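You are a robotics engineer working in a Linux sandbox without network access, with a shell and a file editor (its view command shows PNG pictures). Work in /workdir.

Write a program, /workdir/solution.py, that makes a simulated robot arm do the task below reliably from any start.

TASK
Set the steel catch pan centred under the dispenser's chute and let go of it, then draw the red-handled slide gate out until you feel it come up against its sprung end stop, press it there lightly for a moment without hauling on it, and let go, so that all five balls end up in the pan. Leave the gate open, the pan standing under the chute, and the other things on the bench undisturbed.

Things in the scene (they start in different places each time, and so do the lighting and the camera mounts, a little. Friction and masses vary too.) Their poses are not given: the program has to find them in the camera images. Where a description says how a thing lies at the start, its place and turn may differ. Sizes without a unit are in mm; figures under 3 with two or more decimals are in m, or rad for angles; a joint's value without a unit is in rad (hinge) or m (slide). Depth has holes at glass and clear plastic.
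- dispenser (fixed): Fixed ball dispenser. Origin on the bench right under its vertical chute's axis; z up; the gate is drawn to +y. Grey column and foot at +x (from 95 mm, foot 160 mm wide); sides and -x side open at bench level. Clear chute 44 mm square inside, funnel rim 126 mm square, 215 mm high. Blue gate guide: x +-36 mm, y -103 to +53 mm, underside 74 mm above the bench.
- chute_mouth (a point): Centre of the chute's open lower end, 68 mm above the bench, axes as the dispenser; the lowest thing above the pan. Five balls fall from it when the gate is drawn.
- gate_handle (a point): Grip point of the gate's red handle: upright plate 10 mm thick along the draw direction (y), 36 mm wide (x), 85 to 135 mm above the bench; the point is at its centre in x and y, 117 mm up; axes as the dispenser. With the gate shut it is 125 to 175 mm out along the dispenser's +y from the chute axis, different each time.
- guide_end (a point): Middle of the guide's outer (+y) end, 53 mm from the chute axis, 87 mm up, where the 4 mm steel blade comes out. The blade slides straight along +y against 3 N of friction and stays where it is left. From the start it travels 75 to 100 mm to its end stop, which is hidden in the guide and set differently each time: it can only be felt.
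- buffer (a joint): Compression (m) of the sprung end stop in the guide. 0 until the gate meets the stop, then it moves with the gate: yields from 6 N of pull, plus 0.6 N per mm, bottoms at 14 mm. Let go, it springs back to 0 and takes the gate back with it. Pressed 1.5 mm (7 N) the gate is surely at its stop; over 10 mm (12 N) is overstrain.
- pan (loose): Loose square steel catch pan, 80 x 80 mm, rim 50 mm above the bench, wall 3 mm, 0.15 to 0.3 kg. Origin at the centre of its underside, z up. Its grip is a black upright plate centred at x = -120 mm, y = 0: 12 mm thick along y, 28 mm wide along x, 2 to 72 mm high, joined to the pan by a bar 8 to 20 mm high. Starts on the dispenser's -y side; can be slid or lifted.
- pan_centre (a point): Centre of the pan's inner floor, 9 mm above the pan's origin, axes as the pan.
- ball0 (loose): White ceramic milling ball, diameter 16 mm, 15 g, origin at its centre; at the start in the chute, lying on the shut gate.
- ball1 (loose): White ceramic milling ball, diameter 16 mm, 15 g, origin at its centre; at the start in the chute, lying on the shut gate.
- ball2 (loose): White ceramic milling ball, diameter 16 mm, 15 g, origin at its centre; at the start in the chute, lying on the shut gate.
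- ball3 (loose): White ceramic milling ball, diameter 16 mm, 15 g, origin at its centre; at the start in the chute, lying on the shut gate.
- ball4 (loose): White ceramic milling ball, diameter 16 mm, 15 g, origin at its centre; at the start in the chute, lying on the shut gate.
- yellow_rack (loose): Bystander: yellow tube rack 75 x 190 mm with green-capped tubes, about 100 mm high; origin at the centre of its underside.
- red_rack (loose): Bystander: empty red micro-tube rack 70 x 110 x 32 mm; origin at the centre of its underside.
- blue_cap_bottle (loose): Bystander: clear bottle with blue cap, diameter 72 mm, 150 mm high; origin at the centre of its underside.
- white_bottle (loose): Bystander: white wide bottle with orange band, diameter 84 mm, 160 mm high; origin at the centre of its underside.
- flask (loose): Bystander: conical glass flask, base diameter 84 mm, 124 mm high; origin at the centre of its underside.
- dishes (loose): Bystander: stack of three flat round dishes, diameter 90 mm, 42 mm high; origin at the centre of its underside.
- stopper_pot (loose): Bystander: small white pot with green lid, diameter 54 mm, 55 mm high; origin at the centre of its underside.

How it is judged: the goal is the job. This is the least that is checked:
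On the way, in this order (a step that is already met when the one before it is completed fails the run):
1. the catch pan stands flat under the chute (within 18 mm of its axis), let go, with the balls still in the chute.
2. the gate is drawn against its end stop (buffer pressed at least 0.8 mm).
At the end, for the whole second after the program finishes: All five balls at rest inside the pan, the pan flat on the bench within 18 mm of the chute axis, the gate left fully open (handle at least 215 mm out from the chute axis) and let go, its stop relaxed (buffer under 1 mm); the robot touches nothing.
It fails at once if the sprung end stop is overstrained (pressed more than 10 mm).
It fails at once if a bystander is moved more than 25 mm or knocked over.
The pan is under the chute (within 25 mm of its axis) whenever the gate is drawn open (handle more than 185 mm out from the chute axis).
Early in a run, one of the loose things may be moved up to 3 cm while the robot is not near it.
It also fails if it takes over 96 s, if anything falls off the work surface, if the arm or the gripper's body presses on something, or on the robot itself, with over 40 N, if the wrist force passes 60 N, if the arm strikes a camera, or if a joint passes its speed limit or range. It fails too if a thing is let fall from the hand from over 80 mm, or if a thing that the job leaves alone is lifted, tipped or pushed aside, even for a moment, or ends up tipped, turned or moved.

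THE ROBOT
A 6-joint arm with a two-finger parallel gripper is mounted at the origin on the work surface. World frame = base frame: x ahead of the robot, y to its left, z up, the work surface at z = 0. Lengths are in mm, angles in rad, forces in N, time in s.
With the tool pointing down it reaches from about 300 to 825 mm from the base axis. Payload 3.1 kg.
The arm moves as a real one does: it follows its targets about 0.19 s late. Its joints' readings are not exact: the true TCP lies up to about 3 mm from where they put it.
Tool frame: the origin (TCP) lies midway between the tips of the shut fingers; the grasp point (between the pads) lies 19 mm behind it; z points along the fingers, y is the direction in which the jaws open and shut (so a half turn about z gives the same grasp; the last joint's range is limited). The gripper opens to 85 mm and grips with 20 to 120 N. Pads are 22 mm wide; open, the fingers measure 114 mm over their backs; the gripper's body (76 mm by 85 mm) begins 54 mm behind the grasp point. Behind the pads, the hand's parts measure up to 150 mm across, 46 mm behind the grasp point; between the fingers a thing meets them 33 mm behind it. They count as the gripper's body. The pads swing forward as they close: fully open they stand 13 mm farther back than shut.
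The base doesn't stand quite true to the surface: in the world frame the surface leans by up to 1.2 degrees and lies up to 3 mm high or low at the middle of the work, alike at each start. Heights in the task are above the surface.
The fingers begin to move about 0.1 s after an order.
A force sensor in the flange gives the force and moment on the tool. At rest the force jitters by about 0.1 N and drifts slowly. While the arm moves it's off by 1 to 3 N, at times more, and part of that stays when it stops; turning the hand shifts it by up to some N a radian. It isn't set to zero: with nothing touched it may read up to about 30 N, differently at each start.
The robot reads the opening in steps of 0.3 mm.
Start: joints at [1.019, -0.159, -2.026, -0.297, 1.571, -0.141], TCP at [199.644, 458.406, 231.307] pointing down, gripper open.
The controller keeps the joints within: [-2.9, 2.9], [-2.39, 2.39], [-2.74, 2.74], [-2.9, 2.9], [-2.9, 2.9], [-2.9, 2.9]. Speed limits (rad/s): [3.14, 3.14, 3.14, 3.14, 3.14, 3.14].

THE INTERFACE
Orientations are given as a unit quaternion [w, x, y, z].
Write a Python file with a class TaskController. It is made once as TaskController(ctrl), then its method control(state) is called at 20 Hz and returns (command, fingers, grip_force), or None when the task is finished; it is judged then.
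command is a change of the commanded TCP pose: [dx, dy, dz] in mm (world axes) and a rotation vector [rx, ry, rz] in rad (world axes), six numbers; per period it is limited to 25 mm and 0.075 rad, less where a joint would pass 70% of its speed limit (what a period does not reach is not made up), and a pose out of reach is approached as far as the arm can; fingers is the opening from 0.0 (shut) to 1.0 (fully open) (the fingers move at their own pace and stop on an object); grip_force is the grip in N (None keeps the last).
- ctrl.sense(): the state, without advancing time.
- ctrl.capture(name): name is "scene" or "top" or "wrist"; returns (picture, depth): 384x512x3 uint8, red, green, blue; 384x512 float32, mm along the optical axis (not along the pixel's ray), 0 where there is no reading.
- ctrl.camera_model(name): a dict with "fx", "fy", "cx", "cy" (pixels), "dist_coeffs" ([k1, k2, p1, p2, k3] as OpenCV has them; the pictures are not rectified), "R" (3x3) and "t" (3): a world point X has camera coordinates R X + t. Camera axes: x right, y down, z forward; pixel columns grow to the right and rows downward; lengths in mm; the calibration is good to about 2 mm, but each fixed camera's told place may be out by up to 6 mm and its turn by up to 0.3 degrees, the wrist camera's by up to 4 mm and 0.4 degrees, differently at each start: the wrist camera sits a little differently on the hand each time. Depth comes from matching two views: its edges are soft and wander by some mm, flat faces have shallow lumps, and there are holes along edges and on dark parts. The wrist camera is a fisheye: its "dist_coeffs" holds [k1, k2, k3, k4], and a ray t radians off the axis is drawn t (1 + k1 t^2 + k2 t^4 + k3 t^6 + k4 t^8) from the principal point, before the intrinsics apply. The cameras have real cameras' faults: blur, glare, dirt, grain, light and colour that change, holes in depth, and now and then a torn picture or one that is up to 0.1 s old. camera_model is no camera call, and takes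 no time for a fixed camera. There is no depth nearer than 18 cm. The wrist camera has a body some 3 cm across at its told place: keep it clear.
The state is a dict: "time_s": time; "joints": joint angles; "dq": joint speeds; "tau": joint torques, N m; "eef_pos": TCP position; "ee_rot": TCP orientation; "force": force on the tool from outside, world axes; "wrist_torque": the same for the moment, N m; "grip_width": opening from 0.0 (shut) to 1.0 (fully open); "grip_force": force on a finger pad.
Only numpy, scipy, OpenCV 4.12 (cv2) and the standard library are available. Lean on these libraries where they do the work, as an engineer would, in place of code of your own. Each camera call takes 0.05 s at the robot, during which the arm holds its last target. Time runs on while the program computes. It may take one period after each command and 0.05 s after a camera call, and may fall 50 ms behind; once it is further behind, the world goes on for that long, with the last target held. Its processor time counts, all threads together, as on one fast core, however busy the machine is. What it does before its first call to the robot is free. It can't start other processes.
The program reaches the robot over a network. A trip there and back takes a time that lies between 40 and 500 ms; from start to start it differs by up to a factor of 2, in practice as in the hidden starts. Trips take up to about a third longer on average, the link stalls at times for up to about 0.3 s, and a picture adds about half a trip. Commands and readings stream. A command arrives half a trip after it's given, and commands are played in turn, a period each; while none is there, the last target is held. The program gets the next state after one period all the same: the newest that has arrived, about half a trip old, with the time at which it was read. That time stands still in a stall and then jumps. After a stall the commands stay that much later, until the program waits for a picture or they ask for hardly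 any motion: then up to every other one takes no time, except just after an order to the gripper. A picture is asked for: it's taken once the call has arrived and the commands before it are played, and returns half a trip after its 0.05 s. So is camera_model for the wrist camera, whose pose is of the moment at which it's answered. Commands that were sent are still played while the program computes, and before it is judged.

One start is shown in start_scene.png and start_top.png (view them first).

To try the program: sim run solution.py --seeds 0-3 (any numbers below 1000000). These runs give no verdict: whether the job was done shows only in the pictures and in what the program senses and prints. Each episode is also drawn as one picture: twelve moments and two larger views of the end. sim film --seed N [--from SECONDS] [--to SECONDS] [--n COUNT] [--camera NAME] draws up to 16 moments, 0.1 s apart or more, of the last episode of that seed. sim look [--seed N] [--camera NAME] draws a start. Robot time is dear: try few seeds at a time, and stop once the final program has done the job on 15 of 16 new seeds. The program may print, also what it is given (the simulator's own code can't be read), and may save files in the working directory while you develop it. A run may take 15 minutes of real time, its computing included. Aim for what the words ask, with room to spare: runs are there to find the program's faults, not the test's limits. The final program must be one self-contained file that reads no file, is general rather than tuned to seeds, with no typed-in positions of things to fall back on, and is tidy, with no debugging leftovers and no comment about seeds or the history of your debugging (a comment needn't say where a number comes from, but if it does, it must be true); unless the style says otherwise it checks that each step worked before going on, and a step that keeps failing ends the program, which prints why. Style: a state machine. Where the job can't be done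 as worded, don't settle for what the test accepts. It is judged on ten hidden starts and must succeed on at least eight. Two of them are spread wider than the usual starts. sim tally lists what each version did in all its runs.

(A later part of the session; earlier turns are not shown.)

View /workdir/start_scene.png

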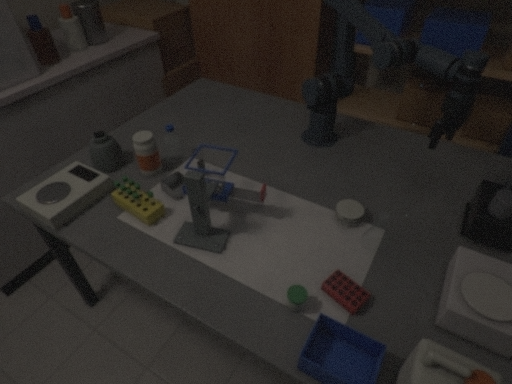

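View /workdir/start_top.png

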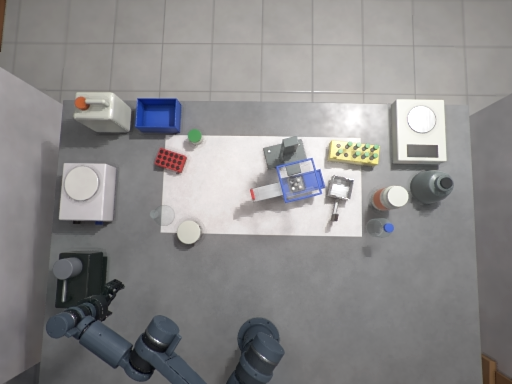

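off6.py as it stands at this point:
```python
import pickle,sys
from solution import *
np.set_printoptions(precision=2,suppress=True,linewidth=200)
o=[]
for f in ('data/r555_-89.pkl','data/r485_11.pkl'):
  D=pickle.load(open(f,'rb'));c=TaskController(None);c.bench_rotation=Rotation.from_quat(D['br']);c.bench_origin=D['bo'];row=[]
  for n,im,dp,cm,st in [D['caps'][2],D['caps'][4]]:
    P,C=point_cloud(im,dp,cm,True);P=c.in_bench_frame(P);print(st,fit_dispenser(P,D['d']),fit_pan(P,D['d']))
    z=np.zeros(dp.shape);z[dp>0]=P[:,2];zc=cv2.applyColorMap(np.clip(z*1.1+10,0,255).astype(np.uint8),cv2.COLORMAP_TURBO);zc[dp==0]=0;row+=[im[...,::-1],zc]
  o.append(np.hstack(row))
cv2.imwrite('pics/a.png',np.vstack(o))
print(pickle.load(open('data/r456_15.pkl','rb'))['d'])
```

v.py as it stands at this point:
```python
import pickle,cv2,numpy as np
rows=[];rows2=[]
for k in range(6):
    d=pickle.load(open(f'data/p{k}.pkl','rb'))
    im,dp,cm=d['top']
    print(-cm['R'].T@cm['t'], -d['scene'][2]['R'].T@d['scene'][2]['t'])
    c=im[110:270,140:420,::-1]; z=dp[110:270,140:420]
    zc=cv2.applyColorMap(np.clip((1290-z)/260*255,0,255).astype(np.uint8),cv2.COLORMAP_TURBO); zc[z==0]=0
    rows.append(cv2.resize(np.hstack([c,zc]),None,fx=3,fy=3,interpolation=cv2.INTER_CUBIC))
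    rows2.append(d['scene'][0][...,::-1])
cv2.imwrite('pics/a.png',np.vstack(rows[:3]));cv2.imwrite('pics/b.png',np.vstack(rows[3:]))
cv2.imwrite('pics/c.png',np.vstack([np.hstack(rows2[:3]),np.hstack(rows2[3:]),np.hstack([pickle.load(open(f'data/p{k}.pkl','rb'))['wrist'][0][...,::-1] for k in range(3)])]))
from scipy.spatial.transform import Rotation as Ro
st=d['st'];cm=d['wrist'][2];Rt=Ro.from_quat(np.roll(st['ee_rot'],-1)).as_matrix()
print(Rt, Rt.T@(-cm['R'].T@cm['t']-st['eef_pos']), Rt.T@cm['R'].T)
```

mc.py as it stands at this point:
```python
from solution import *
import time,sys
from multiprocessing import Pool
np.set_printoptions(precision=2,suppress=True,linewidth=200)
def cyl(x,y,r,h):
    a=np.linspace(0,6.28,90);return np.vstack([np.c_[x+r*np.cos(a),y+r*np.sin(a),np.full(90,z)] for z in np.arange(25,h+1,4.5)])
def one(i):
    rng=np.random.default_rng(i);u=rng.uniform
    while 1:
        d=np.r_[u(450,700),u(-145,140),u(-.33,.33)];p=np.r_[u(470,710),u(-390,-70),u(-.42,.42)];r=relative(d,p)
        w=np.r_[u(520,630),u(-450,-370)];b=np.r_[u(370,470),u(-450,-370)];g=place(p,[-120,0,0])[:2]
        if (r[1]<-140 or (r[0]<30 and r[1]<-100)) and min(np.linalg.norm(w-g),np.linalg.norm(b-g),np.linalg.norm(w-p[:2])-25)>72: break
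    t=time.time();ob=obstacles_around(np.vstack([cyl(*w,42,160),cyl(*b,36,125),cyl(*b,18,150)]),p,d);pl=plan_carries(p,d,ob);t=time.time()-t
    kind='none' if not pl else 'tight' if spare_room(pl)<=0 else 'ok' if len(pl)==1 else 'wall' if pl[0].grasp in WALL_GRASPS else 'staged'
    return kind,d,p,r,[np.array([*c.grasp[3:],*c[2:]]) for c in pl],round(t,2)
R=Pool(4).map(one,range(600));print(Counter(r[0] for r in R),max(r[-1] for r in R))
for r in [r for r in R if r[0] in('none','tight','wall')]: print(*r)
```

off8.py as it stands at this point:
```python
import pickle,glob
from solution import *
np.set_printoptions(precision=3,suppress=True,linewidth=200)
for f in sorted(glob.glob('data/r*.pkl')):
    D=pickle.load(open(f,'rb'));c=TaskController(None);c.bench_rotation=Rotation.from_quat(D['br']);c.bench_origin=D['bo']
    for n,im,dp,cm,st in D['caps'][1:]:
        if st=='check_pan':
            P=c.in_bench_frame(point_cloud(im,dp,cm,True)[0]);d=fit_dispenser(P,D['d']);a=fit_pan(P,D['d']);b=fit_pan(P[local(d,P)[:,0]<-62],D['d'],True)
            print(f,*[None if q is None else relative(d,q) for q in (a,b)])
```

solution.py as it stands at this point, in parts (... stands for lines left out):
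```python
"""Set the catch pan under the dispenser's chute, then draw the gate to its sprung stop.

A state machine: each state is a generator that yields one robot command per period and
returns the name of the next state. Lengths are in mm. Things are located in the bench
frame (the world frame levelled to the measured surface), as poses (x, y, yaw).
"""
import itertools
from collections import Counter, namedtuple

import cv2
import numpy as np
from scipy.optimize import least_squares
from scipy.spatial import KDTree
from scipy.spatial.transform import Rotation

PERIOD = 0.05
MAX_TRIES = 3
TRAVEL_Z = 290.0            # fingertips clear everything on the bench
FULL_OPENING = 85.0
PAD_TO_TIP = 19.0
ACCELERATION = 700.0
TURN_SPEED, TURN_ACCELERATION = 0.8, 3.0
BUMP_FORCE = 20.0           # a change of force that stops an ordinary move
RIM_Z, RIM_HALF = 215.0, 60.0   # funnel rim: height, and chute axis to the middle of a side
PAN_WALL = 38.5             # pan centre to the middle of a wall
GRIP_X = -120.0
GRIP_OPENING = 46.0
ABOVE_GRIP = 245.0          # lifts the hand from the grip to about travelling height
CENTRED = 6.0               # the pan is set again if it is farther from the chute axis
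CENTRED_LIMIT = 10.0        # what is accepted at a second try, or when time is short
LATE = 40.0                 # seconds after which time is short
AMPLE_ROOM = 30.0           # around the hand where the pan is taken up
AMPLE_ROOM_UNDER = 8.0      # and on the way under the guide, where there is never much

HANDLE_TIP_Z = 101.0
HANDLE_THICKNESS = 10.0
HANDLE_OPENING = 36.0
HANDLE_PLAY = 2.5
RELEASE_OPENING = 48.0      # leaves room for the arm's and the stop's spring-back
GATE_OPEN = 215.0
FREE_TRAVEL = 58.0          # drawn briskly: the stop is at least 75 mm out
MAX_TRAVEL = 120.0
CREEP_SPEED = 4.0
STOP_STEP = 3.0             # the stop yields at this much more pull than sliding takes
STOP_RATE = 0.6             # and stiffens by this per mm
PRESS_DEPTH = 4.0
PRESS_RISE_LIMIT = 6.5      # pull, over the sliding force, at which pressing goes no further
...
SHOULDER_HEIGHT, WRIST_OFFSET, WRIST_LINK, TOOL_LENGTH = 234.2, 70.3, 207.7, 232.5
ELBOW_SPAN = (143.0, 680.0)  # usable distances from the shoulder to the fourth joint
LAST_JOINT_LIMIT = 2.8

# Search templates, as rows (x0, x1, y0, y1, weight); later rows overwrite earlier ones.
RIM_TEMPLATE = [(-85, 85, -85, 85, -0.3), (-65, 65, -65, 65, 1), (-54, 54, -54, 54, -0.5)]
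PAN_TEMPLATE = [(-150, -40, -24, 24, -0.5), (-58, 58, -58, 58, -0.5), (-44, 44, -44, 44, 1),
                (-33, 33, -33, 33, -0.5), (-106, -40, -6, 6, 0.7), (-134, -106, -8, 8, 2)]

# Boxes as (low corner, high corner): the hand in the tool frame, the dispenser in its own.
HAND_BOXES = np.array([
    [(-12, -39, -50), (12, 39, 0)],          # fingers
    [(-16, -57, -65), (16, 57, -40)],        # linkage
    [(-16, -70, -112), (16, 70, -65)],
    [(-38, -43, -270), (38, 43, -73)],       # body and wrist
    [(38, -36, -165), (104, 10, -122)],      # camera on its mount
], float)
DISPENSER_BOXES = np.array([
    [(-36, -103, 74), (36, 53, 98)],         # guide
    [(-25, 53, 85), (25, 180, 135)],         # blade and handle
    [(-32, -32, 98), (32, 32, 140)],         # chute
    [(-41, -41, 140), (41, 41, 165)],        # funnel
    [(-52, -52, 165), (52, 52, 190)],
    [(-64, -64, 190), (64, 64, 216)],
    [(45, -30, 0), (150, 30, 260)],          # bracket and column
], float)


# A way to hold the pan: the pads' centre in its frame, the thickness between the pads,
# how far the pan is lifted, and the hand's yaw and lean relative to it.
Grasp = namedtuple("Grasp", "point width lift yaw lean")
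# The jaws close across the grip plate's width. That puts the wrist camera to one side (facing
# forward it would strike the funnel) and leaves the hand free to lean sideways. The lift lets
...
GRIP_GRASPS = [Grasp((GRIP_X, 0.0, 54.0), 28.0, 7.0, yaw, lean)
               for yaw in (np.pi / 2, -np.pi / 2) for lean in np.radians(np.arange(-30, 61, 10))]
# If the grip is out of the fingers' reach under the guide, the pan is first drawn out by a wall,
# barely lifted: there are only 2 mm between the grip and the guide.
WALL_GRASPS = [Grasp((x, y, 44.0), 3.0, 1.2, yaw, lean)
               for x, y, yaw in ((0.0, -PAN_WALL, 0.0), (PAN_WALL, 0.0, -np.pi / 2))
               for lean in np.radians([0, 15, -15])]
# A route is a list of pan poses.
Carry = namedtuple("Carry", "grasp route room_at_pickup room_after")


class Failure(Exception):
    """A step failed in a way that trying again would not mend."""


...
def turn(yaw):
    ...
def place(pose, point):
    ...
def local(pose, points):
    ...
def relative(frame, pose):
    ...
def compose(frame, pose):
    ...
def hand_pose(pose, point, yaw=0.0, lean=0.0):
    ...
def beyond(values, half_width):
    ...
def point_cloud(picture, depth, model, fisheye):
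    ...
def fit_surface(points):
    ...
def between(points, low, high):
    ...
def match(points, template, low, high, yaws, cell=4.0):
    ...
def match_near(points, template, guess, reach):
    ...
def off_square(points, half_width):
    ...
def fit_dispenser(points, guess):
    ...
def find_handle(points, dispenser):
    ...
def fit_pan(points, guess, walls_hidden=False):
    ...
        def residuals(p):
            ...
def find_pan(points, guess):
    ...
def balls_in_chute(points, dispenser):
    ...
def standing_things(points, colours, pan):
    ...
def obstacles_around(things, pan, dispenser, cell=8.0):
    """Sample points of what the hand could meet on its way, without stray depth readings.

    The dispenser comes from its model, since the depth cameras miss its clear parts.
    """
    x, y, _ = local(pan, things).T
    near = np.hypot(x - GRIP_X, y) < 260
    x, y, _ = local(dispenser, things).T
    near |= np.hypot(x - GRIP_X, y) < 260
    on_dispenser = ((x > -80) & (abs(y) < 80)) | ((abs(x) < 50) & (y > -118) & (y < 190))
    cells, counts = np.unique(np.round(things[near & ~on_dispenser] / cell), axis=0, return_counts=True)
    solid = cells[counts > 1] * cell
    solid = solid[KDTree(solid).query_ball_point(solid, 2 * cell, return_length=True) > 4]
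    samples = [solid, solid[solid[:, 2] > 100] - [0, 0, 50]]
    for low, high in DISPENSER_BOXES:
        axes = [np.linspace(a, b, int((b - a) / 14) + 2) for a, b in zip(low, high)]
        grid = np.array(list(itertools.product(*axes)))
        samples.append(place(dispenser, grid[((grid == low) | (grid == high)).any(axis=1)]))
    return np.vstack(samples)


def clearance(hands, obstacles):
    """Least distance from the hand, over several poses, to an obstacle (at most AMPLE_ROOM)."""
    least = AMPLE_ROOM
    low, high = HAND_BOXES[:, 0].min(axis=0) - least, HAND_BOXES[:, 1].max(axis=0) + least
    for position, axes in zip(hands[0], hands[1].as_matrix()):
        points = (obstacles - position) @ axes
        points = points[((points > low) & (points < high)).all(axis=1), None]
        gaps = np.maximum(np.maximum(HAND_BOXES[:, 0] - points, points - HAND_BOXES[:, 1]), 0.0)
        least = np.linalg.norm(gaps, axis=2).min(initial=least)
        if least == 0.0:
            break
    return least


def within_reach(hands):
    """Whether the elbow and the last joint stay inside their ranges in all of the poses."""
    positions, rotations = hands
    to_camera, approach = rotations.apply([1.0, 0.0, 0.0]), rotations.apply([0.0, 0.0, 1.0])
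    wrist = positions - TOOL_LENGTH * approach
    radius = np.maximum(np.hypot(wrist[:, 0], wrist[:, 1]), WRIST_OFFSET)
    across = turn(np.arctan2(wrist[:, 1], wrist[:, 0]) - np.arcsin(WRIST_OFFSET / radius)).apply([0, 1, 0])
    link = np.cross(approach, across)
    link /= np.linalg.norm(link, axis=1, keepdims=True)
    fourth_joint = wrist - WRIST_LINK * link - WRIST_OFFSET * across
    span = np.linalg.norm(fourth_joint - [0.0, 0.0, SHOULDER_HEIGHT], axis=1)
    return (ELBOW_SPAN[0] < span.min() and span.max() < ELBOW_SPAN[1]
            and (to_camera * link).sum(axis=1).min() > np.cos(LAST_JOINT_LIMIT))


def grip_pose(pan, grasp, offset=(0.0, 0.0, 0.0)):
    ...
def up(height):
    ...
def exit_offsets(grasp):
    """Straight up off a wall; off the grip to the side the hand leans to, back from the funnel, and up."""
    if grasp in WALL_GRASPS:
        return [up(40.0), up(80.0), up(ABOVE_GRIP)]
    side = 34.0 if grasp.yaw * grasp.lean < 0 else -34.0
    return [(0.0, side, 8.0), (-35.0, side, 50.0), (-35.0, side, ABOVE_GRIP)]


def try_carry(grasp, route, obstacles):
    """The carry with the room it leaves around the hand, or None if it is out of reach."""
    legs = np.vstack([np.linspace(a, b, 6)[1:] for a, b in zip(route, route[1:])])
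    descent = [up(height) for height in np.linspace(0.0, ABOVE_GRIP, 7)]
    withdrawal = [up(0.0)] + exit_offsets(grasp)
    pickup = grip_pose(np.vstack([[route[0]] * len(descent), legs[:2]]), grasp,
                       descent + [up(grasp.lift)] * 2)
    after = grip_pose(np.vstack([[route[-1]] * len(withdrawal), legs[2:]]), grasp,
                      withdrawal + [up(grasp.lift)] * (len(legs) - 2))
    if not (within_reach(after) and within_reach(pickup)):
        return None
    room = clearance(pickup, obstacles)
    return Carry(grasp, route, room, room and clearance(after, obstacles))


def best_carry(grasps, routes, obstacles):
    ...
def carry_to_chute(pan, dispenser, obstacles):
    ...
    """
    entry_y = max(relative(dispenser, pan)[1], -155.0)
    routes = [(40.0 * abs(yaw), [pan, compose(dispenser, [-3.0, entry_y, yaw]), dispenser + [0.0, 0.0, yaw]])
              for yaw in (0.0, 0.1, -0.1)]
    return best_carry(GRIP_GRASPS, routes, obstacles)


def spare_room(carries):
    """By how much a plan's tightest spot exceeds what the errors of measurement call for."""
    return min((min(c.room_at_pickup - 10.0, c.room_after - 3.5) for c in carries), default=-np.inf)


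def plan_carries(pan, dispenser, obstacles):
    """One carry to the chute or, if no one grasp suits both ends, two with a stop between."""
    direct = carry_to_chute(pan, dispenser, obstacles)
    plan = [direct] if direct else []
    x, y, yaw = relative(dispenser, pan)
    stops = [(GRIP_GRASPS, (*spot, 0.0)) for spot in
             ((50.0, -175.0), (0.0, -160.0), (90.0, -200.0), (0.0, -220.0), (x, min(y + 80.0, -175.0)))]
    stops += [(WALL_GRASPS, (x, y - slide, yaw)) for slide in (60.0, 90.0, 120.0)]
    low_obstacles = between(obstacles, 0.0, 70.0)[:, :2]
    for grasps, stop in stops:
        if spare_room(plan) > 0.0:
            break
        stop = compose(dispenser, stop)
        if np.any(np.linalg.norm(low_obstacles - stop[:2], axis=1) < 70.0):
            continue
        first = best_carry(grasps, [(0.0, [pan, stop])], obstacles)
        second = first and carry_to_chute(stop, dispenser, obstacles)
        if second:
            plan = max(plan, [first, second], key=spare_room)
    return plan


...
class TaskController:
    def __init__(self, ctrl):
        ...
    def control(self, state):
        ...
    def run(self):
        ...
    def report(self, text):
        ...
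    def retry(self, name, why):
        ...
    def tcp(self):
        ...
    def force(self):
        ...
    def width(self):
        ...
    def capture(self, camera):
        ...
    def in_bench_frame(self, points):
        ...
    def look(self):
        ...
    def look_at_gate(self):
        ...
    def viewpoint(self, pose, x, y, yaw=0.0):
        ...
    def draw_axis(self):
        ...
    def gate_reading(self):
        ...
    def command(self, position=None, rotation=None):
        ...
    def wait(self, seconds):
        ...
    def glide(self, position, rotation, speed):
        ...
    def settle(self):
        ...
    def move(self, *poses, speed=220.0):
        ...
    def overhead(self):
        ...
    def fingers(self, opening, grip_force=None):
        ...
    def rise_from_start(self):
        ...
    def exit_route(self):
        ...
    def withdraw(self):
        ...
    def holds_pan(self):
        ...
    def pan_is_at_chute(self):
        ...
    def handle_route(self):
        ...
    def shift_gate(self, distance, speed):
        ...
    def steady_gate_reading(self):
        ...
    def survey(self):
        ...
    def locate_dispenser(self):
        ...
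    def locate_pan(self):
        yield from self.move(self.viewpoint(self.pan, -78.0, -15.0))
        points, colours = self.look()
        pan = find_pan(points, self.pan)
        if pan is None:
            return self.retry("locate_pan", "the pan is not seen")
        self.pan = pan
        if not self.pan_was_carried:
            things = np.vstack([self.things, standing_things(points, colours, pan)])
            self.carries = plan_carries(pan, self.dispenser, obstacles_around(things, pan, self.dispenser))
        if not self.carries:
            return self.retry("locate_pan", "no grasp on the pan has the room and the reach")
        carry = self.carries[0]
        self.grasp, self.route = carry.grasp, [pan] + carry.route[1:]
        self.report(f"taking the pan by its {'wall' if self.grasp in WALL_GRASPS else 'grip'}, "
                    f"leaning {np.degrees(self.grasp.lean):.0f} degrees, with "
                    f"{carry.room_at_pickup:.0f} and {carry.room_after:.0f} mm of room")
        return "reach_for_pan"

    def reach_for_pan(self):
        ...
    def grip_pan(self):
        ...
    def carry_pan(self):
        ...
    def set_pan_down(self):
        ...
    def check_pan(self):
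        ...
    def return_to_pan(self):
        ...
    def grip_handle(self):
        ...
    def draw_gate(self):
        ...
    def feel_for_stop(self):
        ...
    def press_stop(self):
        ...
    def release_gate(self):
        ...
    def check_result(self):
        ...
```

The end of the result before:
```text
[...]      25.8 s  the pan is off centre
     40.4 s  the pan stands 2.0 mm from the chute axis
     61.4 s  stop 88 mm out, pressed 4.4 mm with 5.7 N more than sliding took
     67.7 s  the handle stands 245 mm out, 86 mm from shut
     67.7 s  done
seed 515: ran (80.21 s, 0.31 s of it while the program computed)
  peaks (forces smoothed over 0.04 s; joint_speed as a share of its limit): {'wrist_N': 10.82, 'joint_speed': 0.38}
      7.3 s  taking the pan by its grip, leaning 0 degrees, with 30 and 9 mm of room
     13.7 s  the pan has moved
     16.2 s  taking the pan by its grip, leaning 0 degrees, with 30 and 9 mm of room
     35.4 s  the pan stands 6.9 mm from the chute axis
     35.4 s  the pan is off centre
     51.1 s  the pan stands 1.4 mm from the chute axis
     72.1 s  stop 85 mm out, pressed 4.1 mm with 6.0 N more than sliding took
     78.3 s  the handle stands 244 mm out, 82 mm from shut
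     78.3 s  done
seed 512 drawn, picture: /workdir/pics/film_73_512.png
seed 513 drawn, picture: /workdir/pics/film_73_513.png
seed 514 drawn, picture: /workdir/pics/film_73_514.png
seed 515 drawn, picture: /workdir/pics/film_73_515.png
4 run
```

```bash
cd /workdir; mkdir -p chk; for s in $(seq 500 515); do f=$(sim film --seed $s --from 7 --to 96 --n 2 --camera top | grep -o '/workdir[^ ]*png'); cp $f chk/$s.png; done; python3 - <<'E'
import cv2,numpy as np,glob
A=[];B=[]
for s in range(500,516):
    im=cv2.imread(f'chk/{s}.png');a,b=im[120:320,110:510],im[120:320,710:1110]
    d=cv2.absdiff(cv2.GaussianBlur(a,(3,3),0),cv2.GaussianBlur(b,(3,3),0)).max(2);o=b.copy();o[d>22]=(255,0,255);cv2.putText(o,str(s),(2,195),0,.6,(0,255,255),2);A.append(o)
    B.append(cv2.resize(cv2.imread(glob.glob(f'pics/film_*_{s}.png')[0])[675:1025,:600],(500,292)))
cv2.imwrite('pics/a.png',np.vstack([np.hstack(A[i:i+4]) for i in range(0,16,4)]));cv2.imwrite('pics/b.png',np.vstack([np.hstack(B[i:i+4]) for i in range(0,16,4)]))
E
sim tally | tail -25; md5sum solution.py; grep -nE 'seed|open\(|pickle' solution.py
```

View /workdir/pics/a.png

View /workdir/pics/b.png

```text
versions 1-8: 23 runs
version 9, dev.py: 2 runs, on seeds 101-102; peak wrist force 2 N, highest fall 0 mm, largest shift of a thing to be left alone 0 mm
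version 10, dev.py: 4 runs, on seeds 102,218,232,250; peak wrist force 13 N, highest fall 0 mm, largest shift of a thing to be left alone 0 mm
version 11, dev.py: 4 runs, on seeds 102,245,250,253; peak wrist force 12 N, highest fall 62 mm, largest shift of a thing to be left alone 0 mm
version 12, dev.py: 1 runs, on seeds 250; peak wrist force 18 N, highest fall 49 mm, largest shift of a thing to be left alone 0 mm
version 13, solution.py: 8 runs, on seeds 300-307; peak wrist force 37 N, highest fall 63 mm, largest shift of a thing to be left alone 36 mm
version 14, dev.py: 1 runs, on seeds 301; peak wrist force 37 N, highest fall 62 mm, largest shift of a thing to be left alone 0 mm
version 15, dev.py: 3 runs, on seeds 301,307,405; peak wrist force 16 N, highest fall 53 mm, largest shift of a thing to be left alone 0 mm
version 16, solution.py: 8 runs, on seeds 400-407; peak wrist force 12 N, highest fall 61 mm, largest shift of a thing to be left alone 0 mm
version 17, dev.py: 1 runs, on seeds 405; peak wrist force 34 N, highest fall 0 mm, largest shift of a thing to be left alone 0 mm
version 18, dev.py: 1 runs, on seeds 405; peak wrist force 20 N, highest fall 56 mm, largest shift of a thing to be left alone 0 mm
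version 19, dev.py: 1 runs, on seeds 405; peak wrist force 16 N, highest fall 56 mm, largest shift of a thing to be left alone 0 mm
version 20, solution.py as it stands: 16 runs, on seeds 500-515; peak wrist force 17 N, highest fall 63 mm, largest shift of a thing to be left alone 42 mm
1b96d1176ce2699aa3eabc6e6dce5bab  solution.py
```

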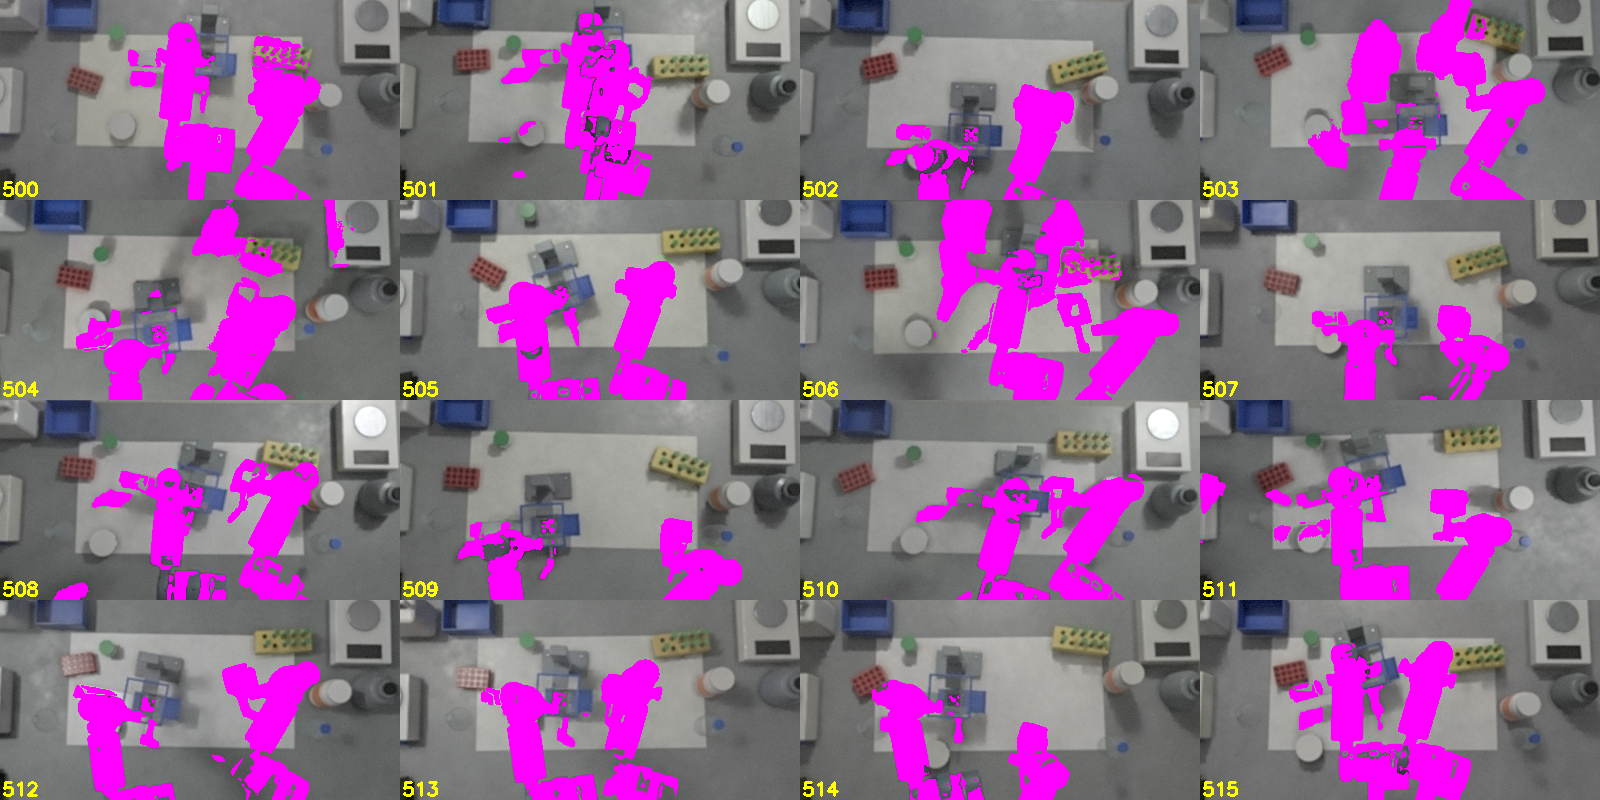

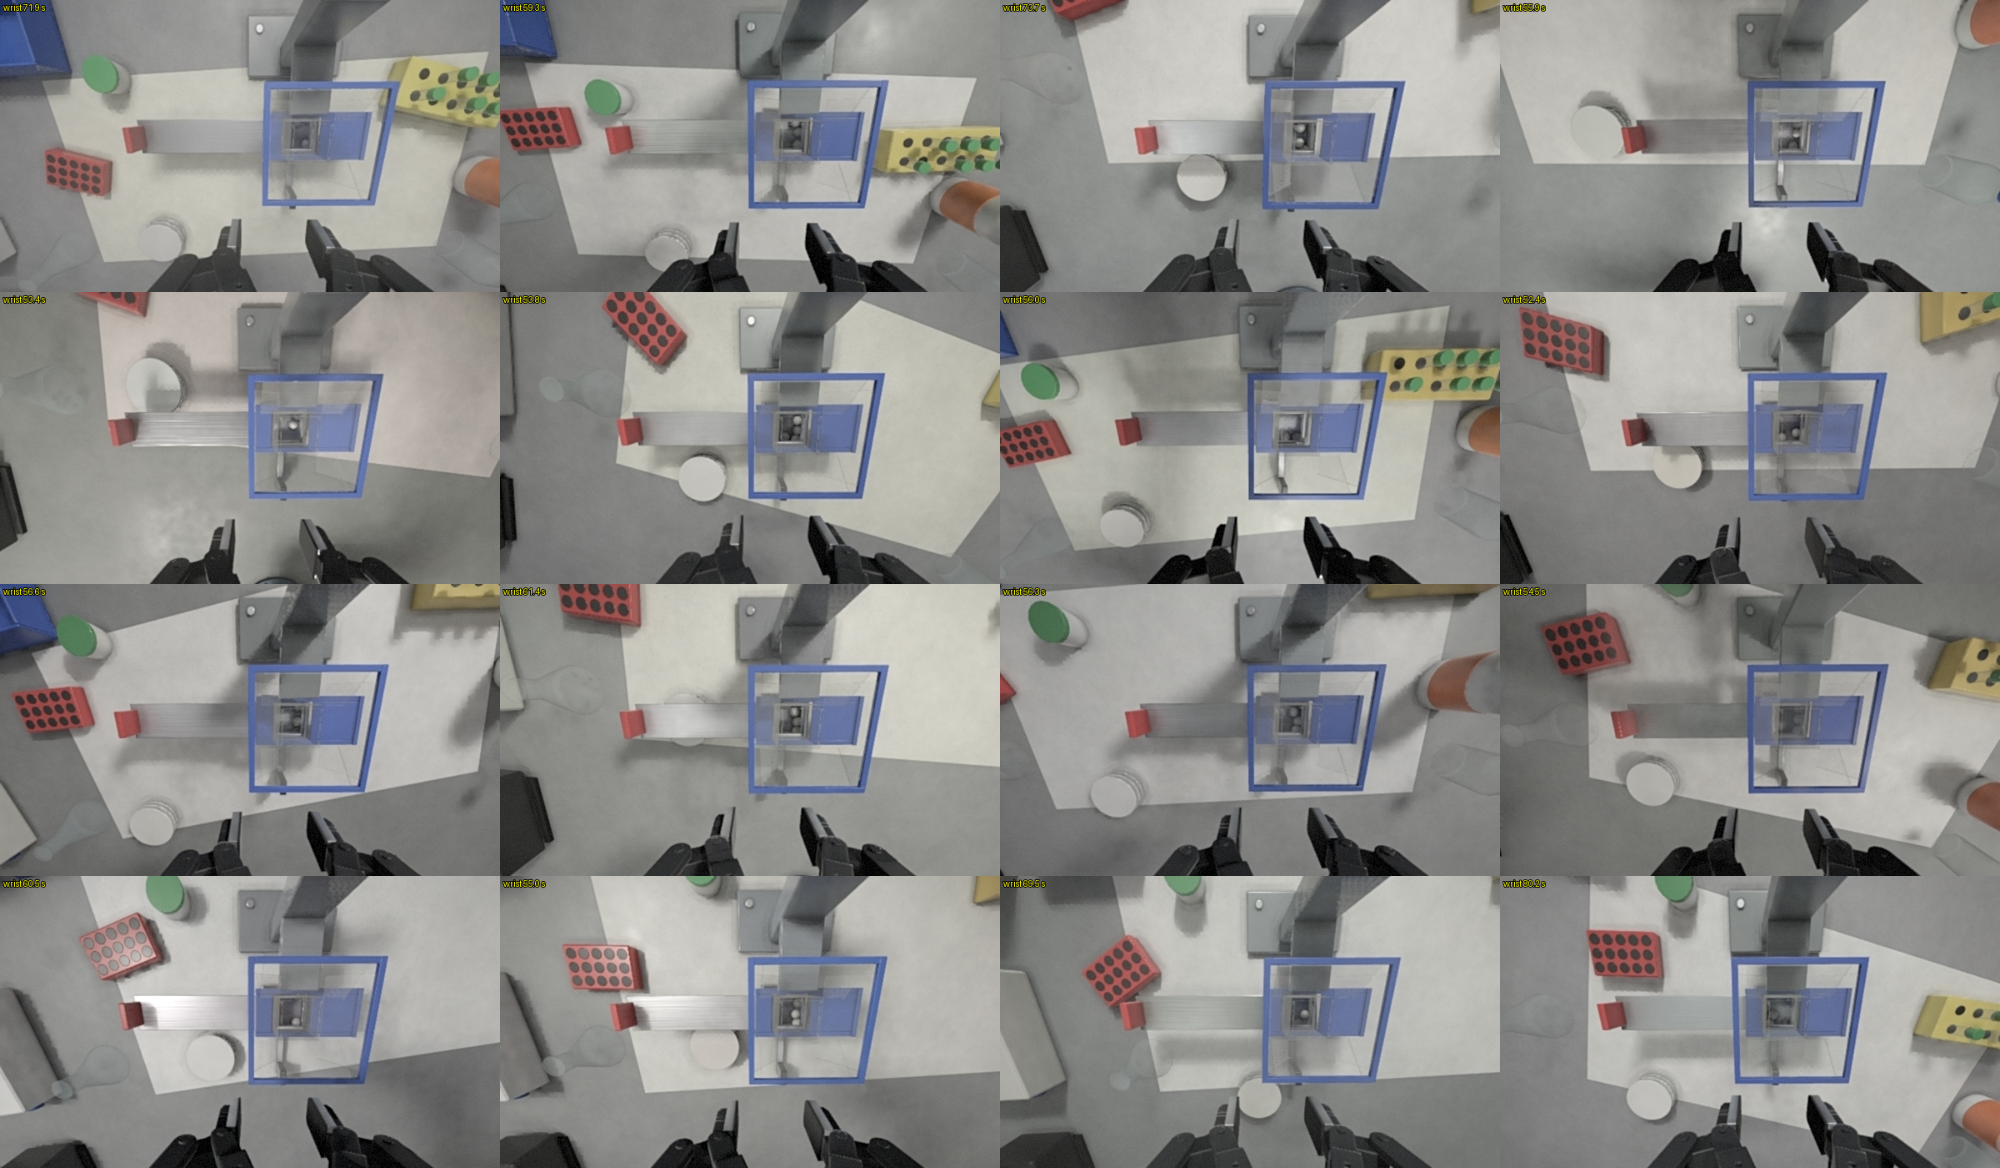

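```bash
cd /workdir; for s in 300 302 303 304 305 306; do f=$(sim film --seed $s --from 7 --to 96 --n 2 --camera top | grep -o '/workdir[^ ]*png'); cp $f chk/$s.png; done; python3 - <<'E'
import cv2,numpy as np
A=[]
for s in (500,501,503,504,506,508,511,515,300,302,303,304,305,306):
    im=cv2.imread(f'chk/{s}.png');o=cv2.resize(np.hstack([im[130:290,250:480],im[130:290,850:1080]]),None,fx=1.5,fy=1.5,interpolation=cv2.INTER_CUBIC);cv2.putText(o,str(s),(2,230),0,.6,(0,255,255),2);A.append(o)
cv2.imwrite('pics/a.png',np.vstack([np.hstack(A[i:i+2]) for i in range(0,14,2)]))
E
```

View /workdir/pics/a.png

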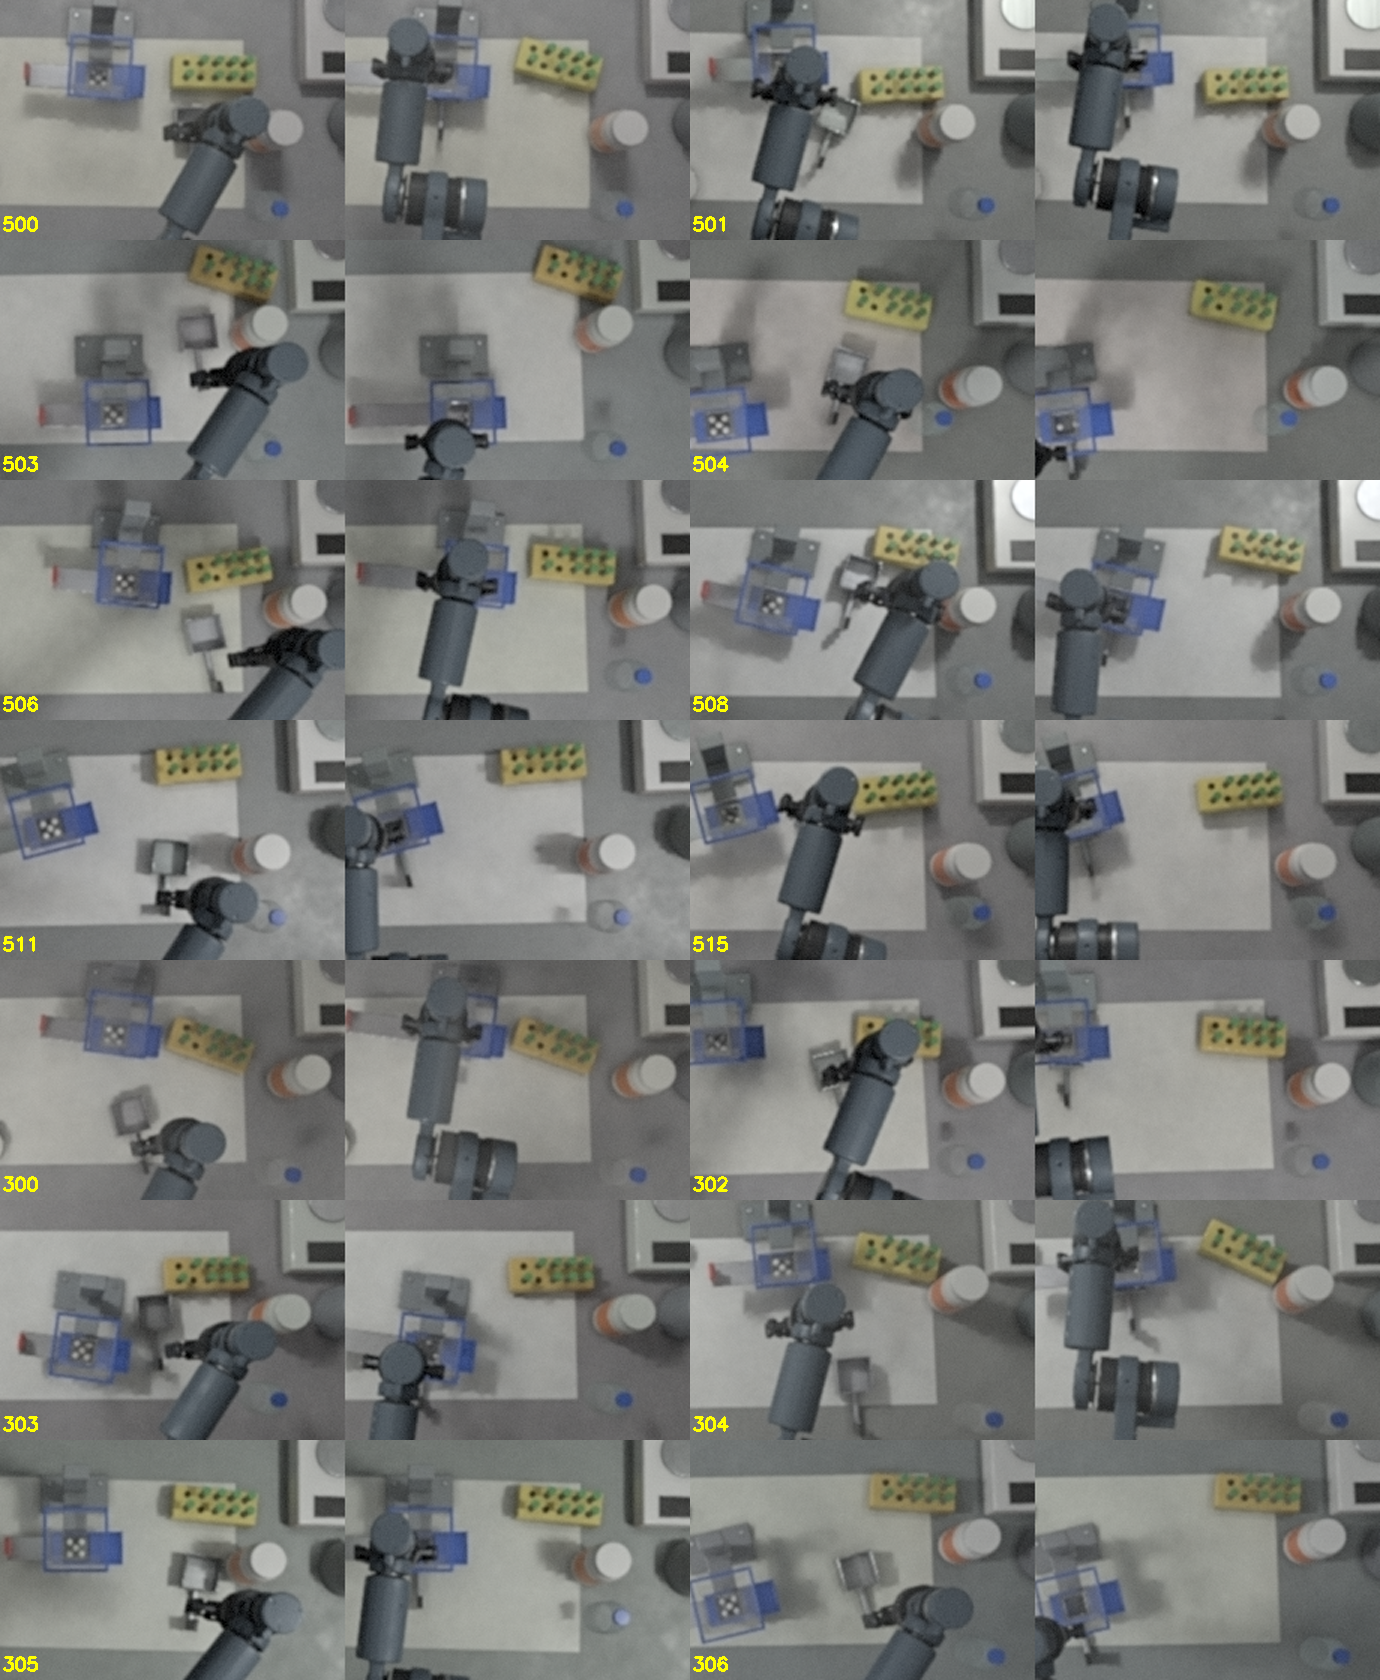

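```bash
cd /workdir; cp solution.py v4.py; python3 - <<'E'
s=open('solution.py').read()
def rep(a,b,n=1):
    global s
    assert s.count(a)==n,(s.count(a),a)
    s=s.replace(a,b)
def span(a,b,new):
    global s
    i=s.index(a); j=s.index(b,i)
    s=s[:i]+new+s[j:]
rep("# around the hand where the pan is taken up","# around the pan, and around the hand where it takes the pan up")
rep("# and on the way under the guide, where there is never much","# around the hand on the way under the guide, where there is never much")
rep("the hand in the tool frame, the dispenser in its own.","the hand in the tool frame, the others in their own.")
rep('''    [(45, -30, 0), (150, 30, 260)],          # bracket and column
], float)
''','''    [(45, -30, 98), (105, 30, 160)],         # bracket
    [(105, -30, 0), (160, 30, 260)],         # column
    [(95, -80, 0), (190, 80, 15)],           # foot
], float)
PAN_BOXES = np.array([[(-40, -40, 0), (40, 40, 50)], [(-134, -6, 0), (-40, 6, 72)]], float)
''')
rep('"grasp route room_at_pickup room_after"','"grasp route pan_room room_at_pickup room_after"')
rep("    samples = [solid, solid[solid[:, 2] > 100] - [0, 0, 50]]\n","""    footprint = np.unique(solid * [1, 1, 0], axis=0)
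    samples = [solid, solid[solid[:, 2] > 100] - [0, 0, 50], footprint]
""")
rep('"""Sample points of what the hand could meet on its way','"""Sample points of what the hand or the pan could meet on the way')
span("    x, y, _ = local(pan, things).T\n    near","    on_dispenser =",'''    near = np.linalg.norm(things[:, :2] - place(pan, [-60.0, 0.0, 0.0])[:2], axis=1) < 280
    x, y, _ = local(dispenser, things).T
    near |= np.hypot(x + 60.0, y) < 280
''')
span("def clearance","def within_reach",'''def gap(points, boxes):
    """Least distance from the points to the boxes, at most AMPLE_ROOM."""
    low, high = boxes[:, 0], boxes[:, 1]
    close = ((points > low.min(axis=0) - AMPLE_ROOM) & (points < high.max(axis=0) + AMPLE_ROOM)).all(axis=1)
    points = points[close, None]
    outside = np.maximum(np.maximum(low - points, points - high), 0.0)
    return np.linalg.norm(outside, axis=2).min(initial=AMPLE_ROOM)


def hand_room(hands, obstacles):
    """Least room around the hand over several poses."""
    return min(gap((obstacles - position) @ axes, HAND_BOXES)
               for position, axes in zip(hands[0], hands[1].as_matrix()))


def pan_room(route, footprints):
    """Least room around the pan along a route; less is asked where it has barely left its place."""
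    poses = np.vstack([np.linspace(a, b, int(np.linalg.norm(b - a) / 15) + 3)[1:]
                       for a, b in zip(route, route[1:])])
    allowance = np.maximum(15.0 - np.linalg.norm(poses[:, :2] - route[0][:2], axis=1), 0.0)
    return min(gap(local(pose, footprints), PAN_BOXES) + extra for pose, extra in zip(poses, allowance))


''')
span("def try_carry","def spare_room",'''def room_for_hand(grasp, route, obstacles):
    """Room around the hand at the pickup and after it; zero if a pose is out of reach."""
    legs = np.vstack([np.linspace(a, b, 6)[1:] for a, b in zip(route, route[1:])])
    early, late = np.split(legs, [max(len(legs) - 8, 2)])
    descent = [up(height) for height in np.linspace(0.0, ABOVE_GRIP, 7)]
    withdrawal = [up(0.0)] + exit_offsets(grasp)
    pickup, after = (grip_pose(np.vstack([[end] * len(offsets), moving]), grasp,
                               offsets + [up(grasp.lift)] * len(moving))
                     for end, offsets, moving in ((route[0], descent, early), (route[-1], withdrawal, late)))
    if not (within_reach(after) and within_reach(pickup)):
        return 0.0, 0.0
    room = hand_room(pickup, obstacles)
    return room, room and hand_room(after, obstacles)


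def best_carry(grasps, routes, obstacles):
    """The best carry along one of the (cost, route) options: roomy and upright. None if none."""
    footprints = obstacles[obstacles[:, 2] < 1.0]
    rated = [(cost, route, pan_room(route, footprints)) for cost, route in routes]
    rated = sorted(((cost + 2.0 * (AMPLE_ROOM - room), route, room) for cost, route, room in rated if room > 3.0),
                   key=itemgetter(0))[:6]
    options = [(cost + 12.0 * abs(grasp.lean), grasp, route, room)
               for grasp, (cost, route, room) in itertools.product(grasps, rated)]
    best, best_cost = None, np.inf
    for cost, grasp, route, room in sorted(options, key=itemgetter(0)):
        if cost >= best_cost:
            break
        at_pickup, after = room_for_hand(grasp, route, obstacles)
        cost += AMPLE_ROOM - at_pickup + 3.0 * max(AMPLE_ROOM_UNDER - after, 0.0)
        if after > 0.0 and cost < best_cost:
            best, best_cost = Carry(grasp, route, room, at_pickup, after), cost
    return best


def carry_to_chute(pan, dispenser, obstacles):
    """Square up clear of the column, then pass in under the guide, from the side or from the front.

    The pan may first be backed away from a neighbour. Near the robot's base, a lean of the hand
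    and a slight turn of the pan gain reach.
    """
    y = relative(dispenser, pan)[1]
    starts = ((0.0, [pan]), (5.0, [pan, compose(pan, [-35.0, 0.0, 0.0])]))
    entries = ((0.0, -3.0, max(y, -155.0)), (2.0, -60.0, max(y, -120.0)), (3.0, -115.0, max(y, -50.0)))
    routes = [(start_cost + entry_cost + 40.0 * abs(yaw),
               start + [compose(dispenser, [*entry, yaw]), dispenser + [0.0, 0.0, yaw]])
              for (start_cost, start), (entry_cost, *entry), yaw
              in itertools.product(starts, entries, (0.0, 0.1, -0.1))]
    return best_carry(GRIP_GRASPS, routes, obstacles)


''')
rep("key=itemgetter(0))[:6]","key=itemgetter(0))[:8]")
rep("    return min((min(c.room_at_pickup - 10.0, c.room_after - 3.5) for c in carries), default=-np.inf)",
"    return min((min(c.pan_room - 10.0, c.room_at_pickup - 10.0, c.room_after - 3.5) for c in carries),\n               default=-np.inf)")
rep("    low_obstacles = between(obstacles, 0.0, 70.0)[:, :2]\n","")
rep('''        if np.any(np.linalg.norm(low_obstacles - stop[:2], axis=1) < 70.0):
            continue
''','')
rep("from collections import Counter, namedtuple\n","from collections import Counter, namedtuple\nfrom operator import itemgetter\n")
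rep('''degrees, with "
                    f"{carry.room_at_pickup:.0f} and {carry.room_after:.0f} mm of room")''','''degrees; room: pan {carry.pan_room:.0f} mm, "
                    f"hand {carry.room_at_pickup:.0f} then {carry.room_after:.0f} mm")''')
rep('''    rated = sorted(((cost + 2.0 * (AMPLE_ROOM - room), route, room) for cost, route, room in rated if room > 3.0),
                   key=itemgetter(0))[:8]
''','''    rated = [(cost + 2.0 * (AMPLE_ROOM - room), route, room) for cost, route, room in rated if room > 3.0]
    rated = sorted(rated, key=itemgetter(0))[:8]
''')
open('solution.py','w').write(s)
s=open('mc.py').read()
s=s.replace("        if (r[1]<-140","""        k=np.r_[u(660,780),u(-340,-200),u(-.3,.3)];K=place(k,np.array([(x,y,z) for x in np.arange(-38,39,4) for y in np.arange(-95,96,4) for z in (55,)]))
        if gap(local(p,K)*[1,1,0],PAN_BOXES)<15 or gap(local(d,K)*[1,1,0],np.array([[(-60,-115,0),(200,100,9)]]))<5: continue
        if (r[1]<-140""").replace("np.vstack([cyl(*w","np.vstack([K,cyl(*w").replace("in('none','tight','wall')","in('none','tight')").replace("range(600)","range(400)")
s+="print(np.percentile([r[-1] for r in R],[50,90,99]),np.percentile([r[4][0][2] for r in R if r[4]],[1,5,10,50]))\n"
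open('mc.py','w').write(s)
E
OMP_NUM_THREADS=1 python3 mc.py
cat > off10.py <<'E'
import pickle,glob,time
from solution import *
np.set_printoptions(precision=0,suppress=True,linewidth=200)
for f in sorted(glob.glob('data/r*.pkl')):
    D=pickle.load(open(f,'rb'));c=TaskController(None);c.bench_rotation=Rotation.from_quat(D['br']);c.bench_origin=D['bo'];d=D['d']
    n,im,dp,cm,_=D['caps'][0];P,C=point_cloud(im,dp,cm,False);P=c.in_bench_frame(P)
    s,p=match(between(P,14,80),PAN_TEMPLATE,np.array([300.,-500]),np.array([850.,400]),np.radians(np.arange(-45,45,3)));T=standing_things(P,C,p)
    n,im,dp,cm,_=D['caps'][2];P,C=point_cloud(im,dp,cm,True);P=c.in_bench_frame(P);p=find_pan(P,p);t=time.time()
    pl=plan_carries(p,d,obstacles_around(np.vstack([T,standing_things(P,C,p)]),p,d))
    print(f,'%.2f %.2f'%(s,time.time()-t),[(np.degrees(k.grasp[3:]),np.array(k[2:]),np.array([relative(d,q)[:2] for q in k.route[:-1]]).ravel()) for k in pl])
E
python3 off10.py | sed 's/array//g'
```

```text
Counter({'ok': 377, 'staged': 7, 'tight': 7, 'wall': 5, 'none': 4}) 0.91
none [482.14  -2.71   0.07] [ 476.89 -342.66    0.36] [ -28.   -338.84    0.29] [] 0.03
tight [501.37 -87.32  -0.19] [ 598.4  -333.66    0.04] [ 142.19 -223.34    0.23] [array([ 1.57, -0.35,  3.18,  2.54,  9.  ])] 0.62
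tight [519.06  -3.98   0.25] [ 608.11 -130.42   -0.02] [  54.5  -144.72   -0.27] [array([ 0.  , -0.26,  8.5 , 25.91, 27.87]), array([-1.57,  0.  , 22.88, 30.  ,  9.  ])] 0.61
none [534.68 -78.73   0.22] [ 489.92 -353.91    0.04] [-103.42 -258.91   -0.18] [] 0.03
tight [462.63  98.37  -0.26] [ 512.52 -329.7    -0.15] [ 159.51 -400.36    0.11] [array([ 1.57, -0.52, 30.  , 30.  ,  0.92])] 0.44
tight [537.18  39.55   0.27] [ 597.64 -108.6    -0.41] [  19.27 -158.85   -0.68] [array([ 0.  , -0.26,  5.35, 29.57,  8.63]), array([-1.57, -0.17, 20.65, 30.  ,  9.  ])] 0.64
tight [468.64 -66.51  -0.13] [ 543.04 -344.41   -0.4 ] [ 110.28 -265.71   -0.26] [array([-1.57,  0.17,  9.71, 11.86, 10.75]), array([ 1.57,  0.35, 30.  , 28.7 ,  9.  ])] 0.33
none [503.61 -26.21   0.2 ] [ 535.74 -128.95   -0.33] [  10.75 -107.11   -0.53] [] 0.37
none [584.53  44.88   0.24] [ 659.07 -102.22   -0.41] [  36.72 -160.76   -0.65] [] 0.63
tight [455.68 117.33  -0.12] [ 617.18 -308.47    0.13] [ 209.36 -404.42    0.24] [array([-1.57,  0.35, 10.35,  5.12,  5.18]), array([ 1.57,  1.05, 30.  , 30.  ,  3.9 ])] 0.54
tight [453.31 138.29  -0.3 ] [ 571.6  -275.69    0.23] [ 233.82 -361.52    0.53] [array([ 1.57, -0.52, 30.  , 30.  ,  0.89])] 0.43
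[0.04 0.14 0.61] [10.25 25.25 29.99 30.  ]
data/r456_15.pkl 0.57 0.47 [(([-90.,  20.]), ([30.,  3.,  5.]), ([ 168., -319.])), (([90., 40.]), ([30., 30.,  5.]), ([  90., -200.,   -3., -155.]))]
data/r459_128.pkl 0.61 0.05 [(([90., 30.]), ([30., 30.,  9.]), ([ 135., -269.,   -3., -155.]))]
data/r463_93.pkl 0.53 0.13 [(([-90.,   0.]), ([30., 30., 30.]), ([  71., -231.])), (([90., 60.]), ([30., 30., 14.]), ([  50., -175.,   -3., -155.]))]
data/r477_-141.pkl 0.42 0.55 [(([-90.,  15.]), ([30., 11., 15.]), ([  30., -158.])), (([90., 20.]), ([30., 30.,  9.]), ([  30., -218.,   -3., -155.]))]
data/r485_11.pkl 0.57 0.05 [(([90., 20.]), ([21., 30.,  9.]), ([ 167., -184.,   -3., -155.]))]
data/r498_45.pkl 0.46 0.73 [(([  0., -15.]), ([30., 30., 30.]), ([  78., -143.])), (([-90., -20.]), ([30., 30.,  9.]), ([  78., -233.,   -3., -155.]))]
data/r555_-89.pkl 0.36 0.09 [(([90., 20.]), ([30., 30.,  9.]), ([  -8., -122.,   -3., -122.]))]
data/r577_-70.pkl 0.48 0.06 [(([90.,  0.]), ([30., 30.,  9.]), ([  48., -177.,   -3., -155.]))]
data/r583_94.pkl 0.53 0.05 [(([90.,  0.]), ([30., 30.,  9.]), ([ -93., -324.,   -3., -155.]))]
data/r584_94.pkl 0.57 0.06 [(([90.,  0.]), ([30., 30.,  9.]), ([ -16., -301.,   -3., -155.]))]
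data/r589_-18.pkl 0.38 0.07 [(([90.,  0.]), ([30., 30.,  9.]), ([   9., -151.,   -3., -151.]))]
data/r603_78.pkl 0.54 0.06 [(([-90.,   0.]), ([30., 30.,  9.]), ([ 120., -188.,   -3., -155.]))]
data/r604_-10.pkl 0.55 0.05 [(([90.,  0.]), ([30., 30.,  9.]), ([  10., -200.,   -3., -155.]))]
data/r617_-42.pkl 0.62 0.04 [(([90.,  0.]), ([30., 30.,  9.]), ([-103., -161.,   -3., -155.]))]
data/r618_-43.pkl 0.53 0.23 [(([ 90., -10.]), ([ 9., 30.,  9.]), ([-218., -304.,   -3., -155.]))]
data/r618_58.pkl 0.55 0.04 [(([90.,  0.]), ([30., 30.,  9.]), ([-115., -155.,   -3., -155.]))]
data/r621_-96.pkl 0.49 0.07 [(([90.,  0.]), ([30., 30.,  9.]), ([ 103., -175.,   -3., -155.]))]
data/r641_2.pkl 0.55 0.06 [(([90.,  0.]), ([30., 30.,  9.]), ([-149., -315.,   -3., -155.]))]
data/r687_-50.pkl 0.59 0.03 [(([90.,  0.]), ([30., 30.,  9.]), ([-172., -115.,   -3., -115.]))]
data/r690_129.pkl 0.54 0.04 [(([90.,  0.]), ([30., 30.,  9.]), ([-150., -227.,   -3., -155.]))]
```

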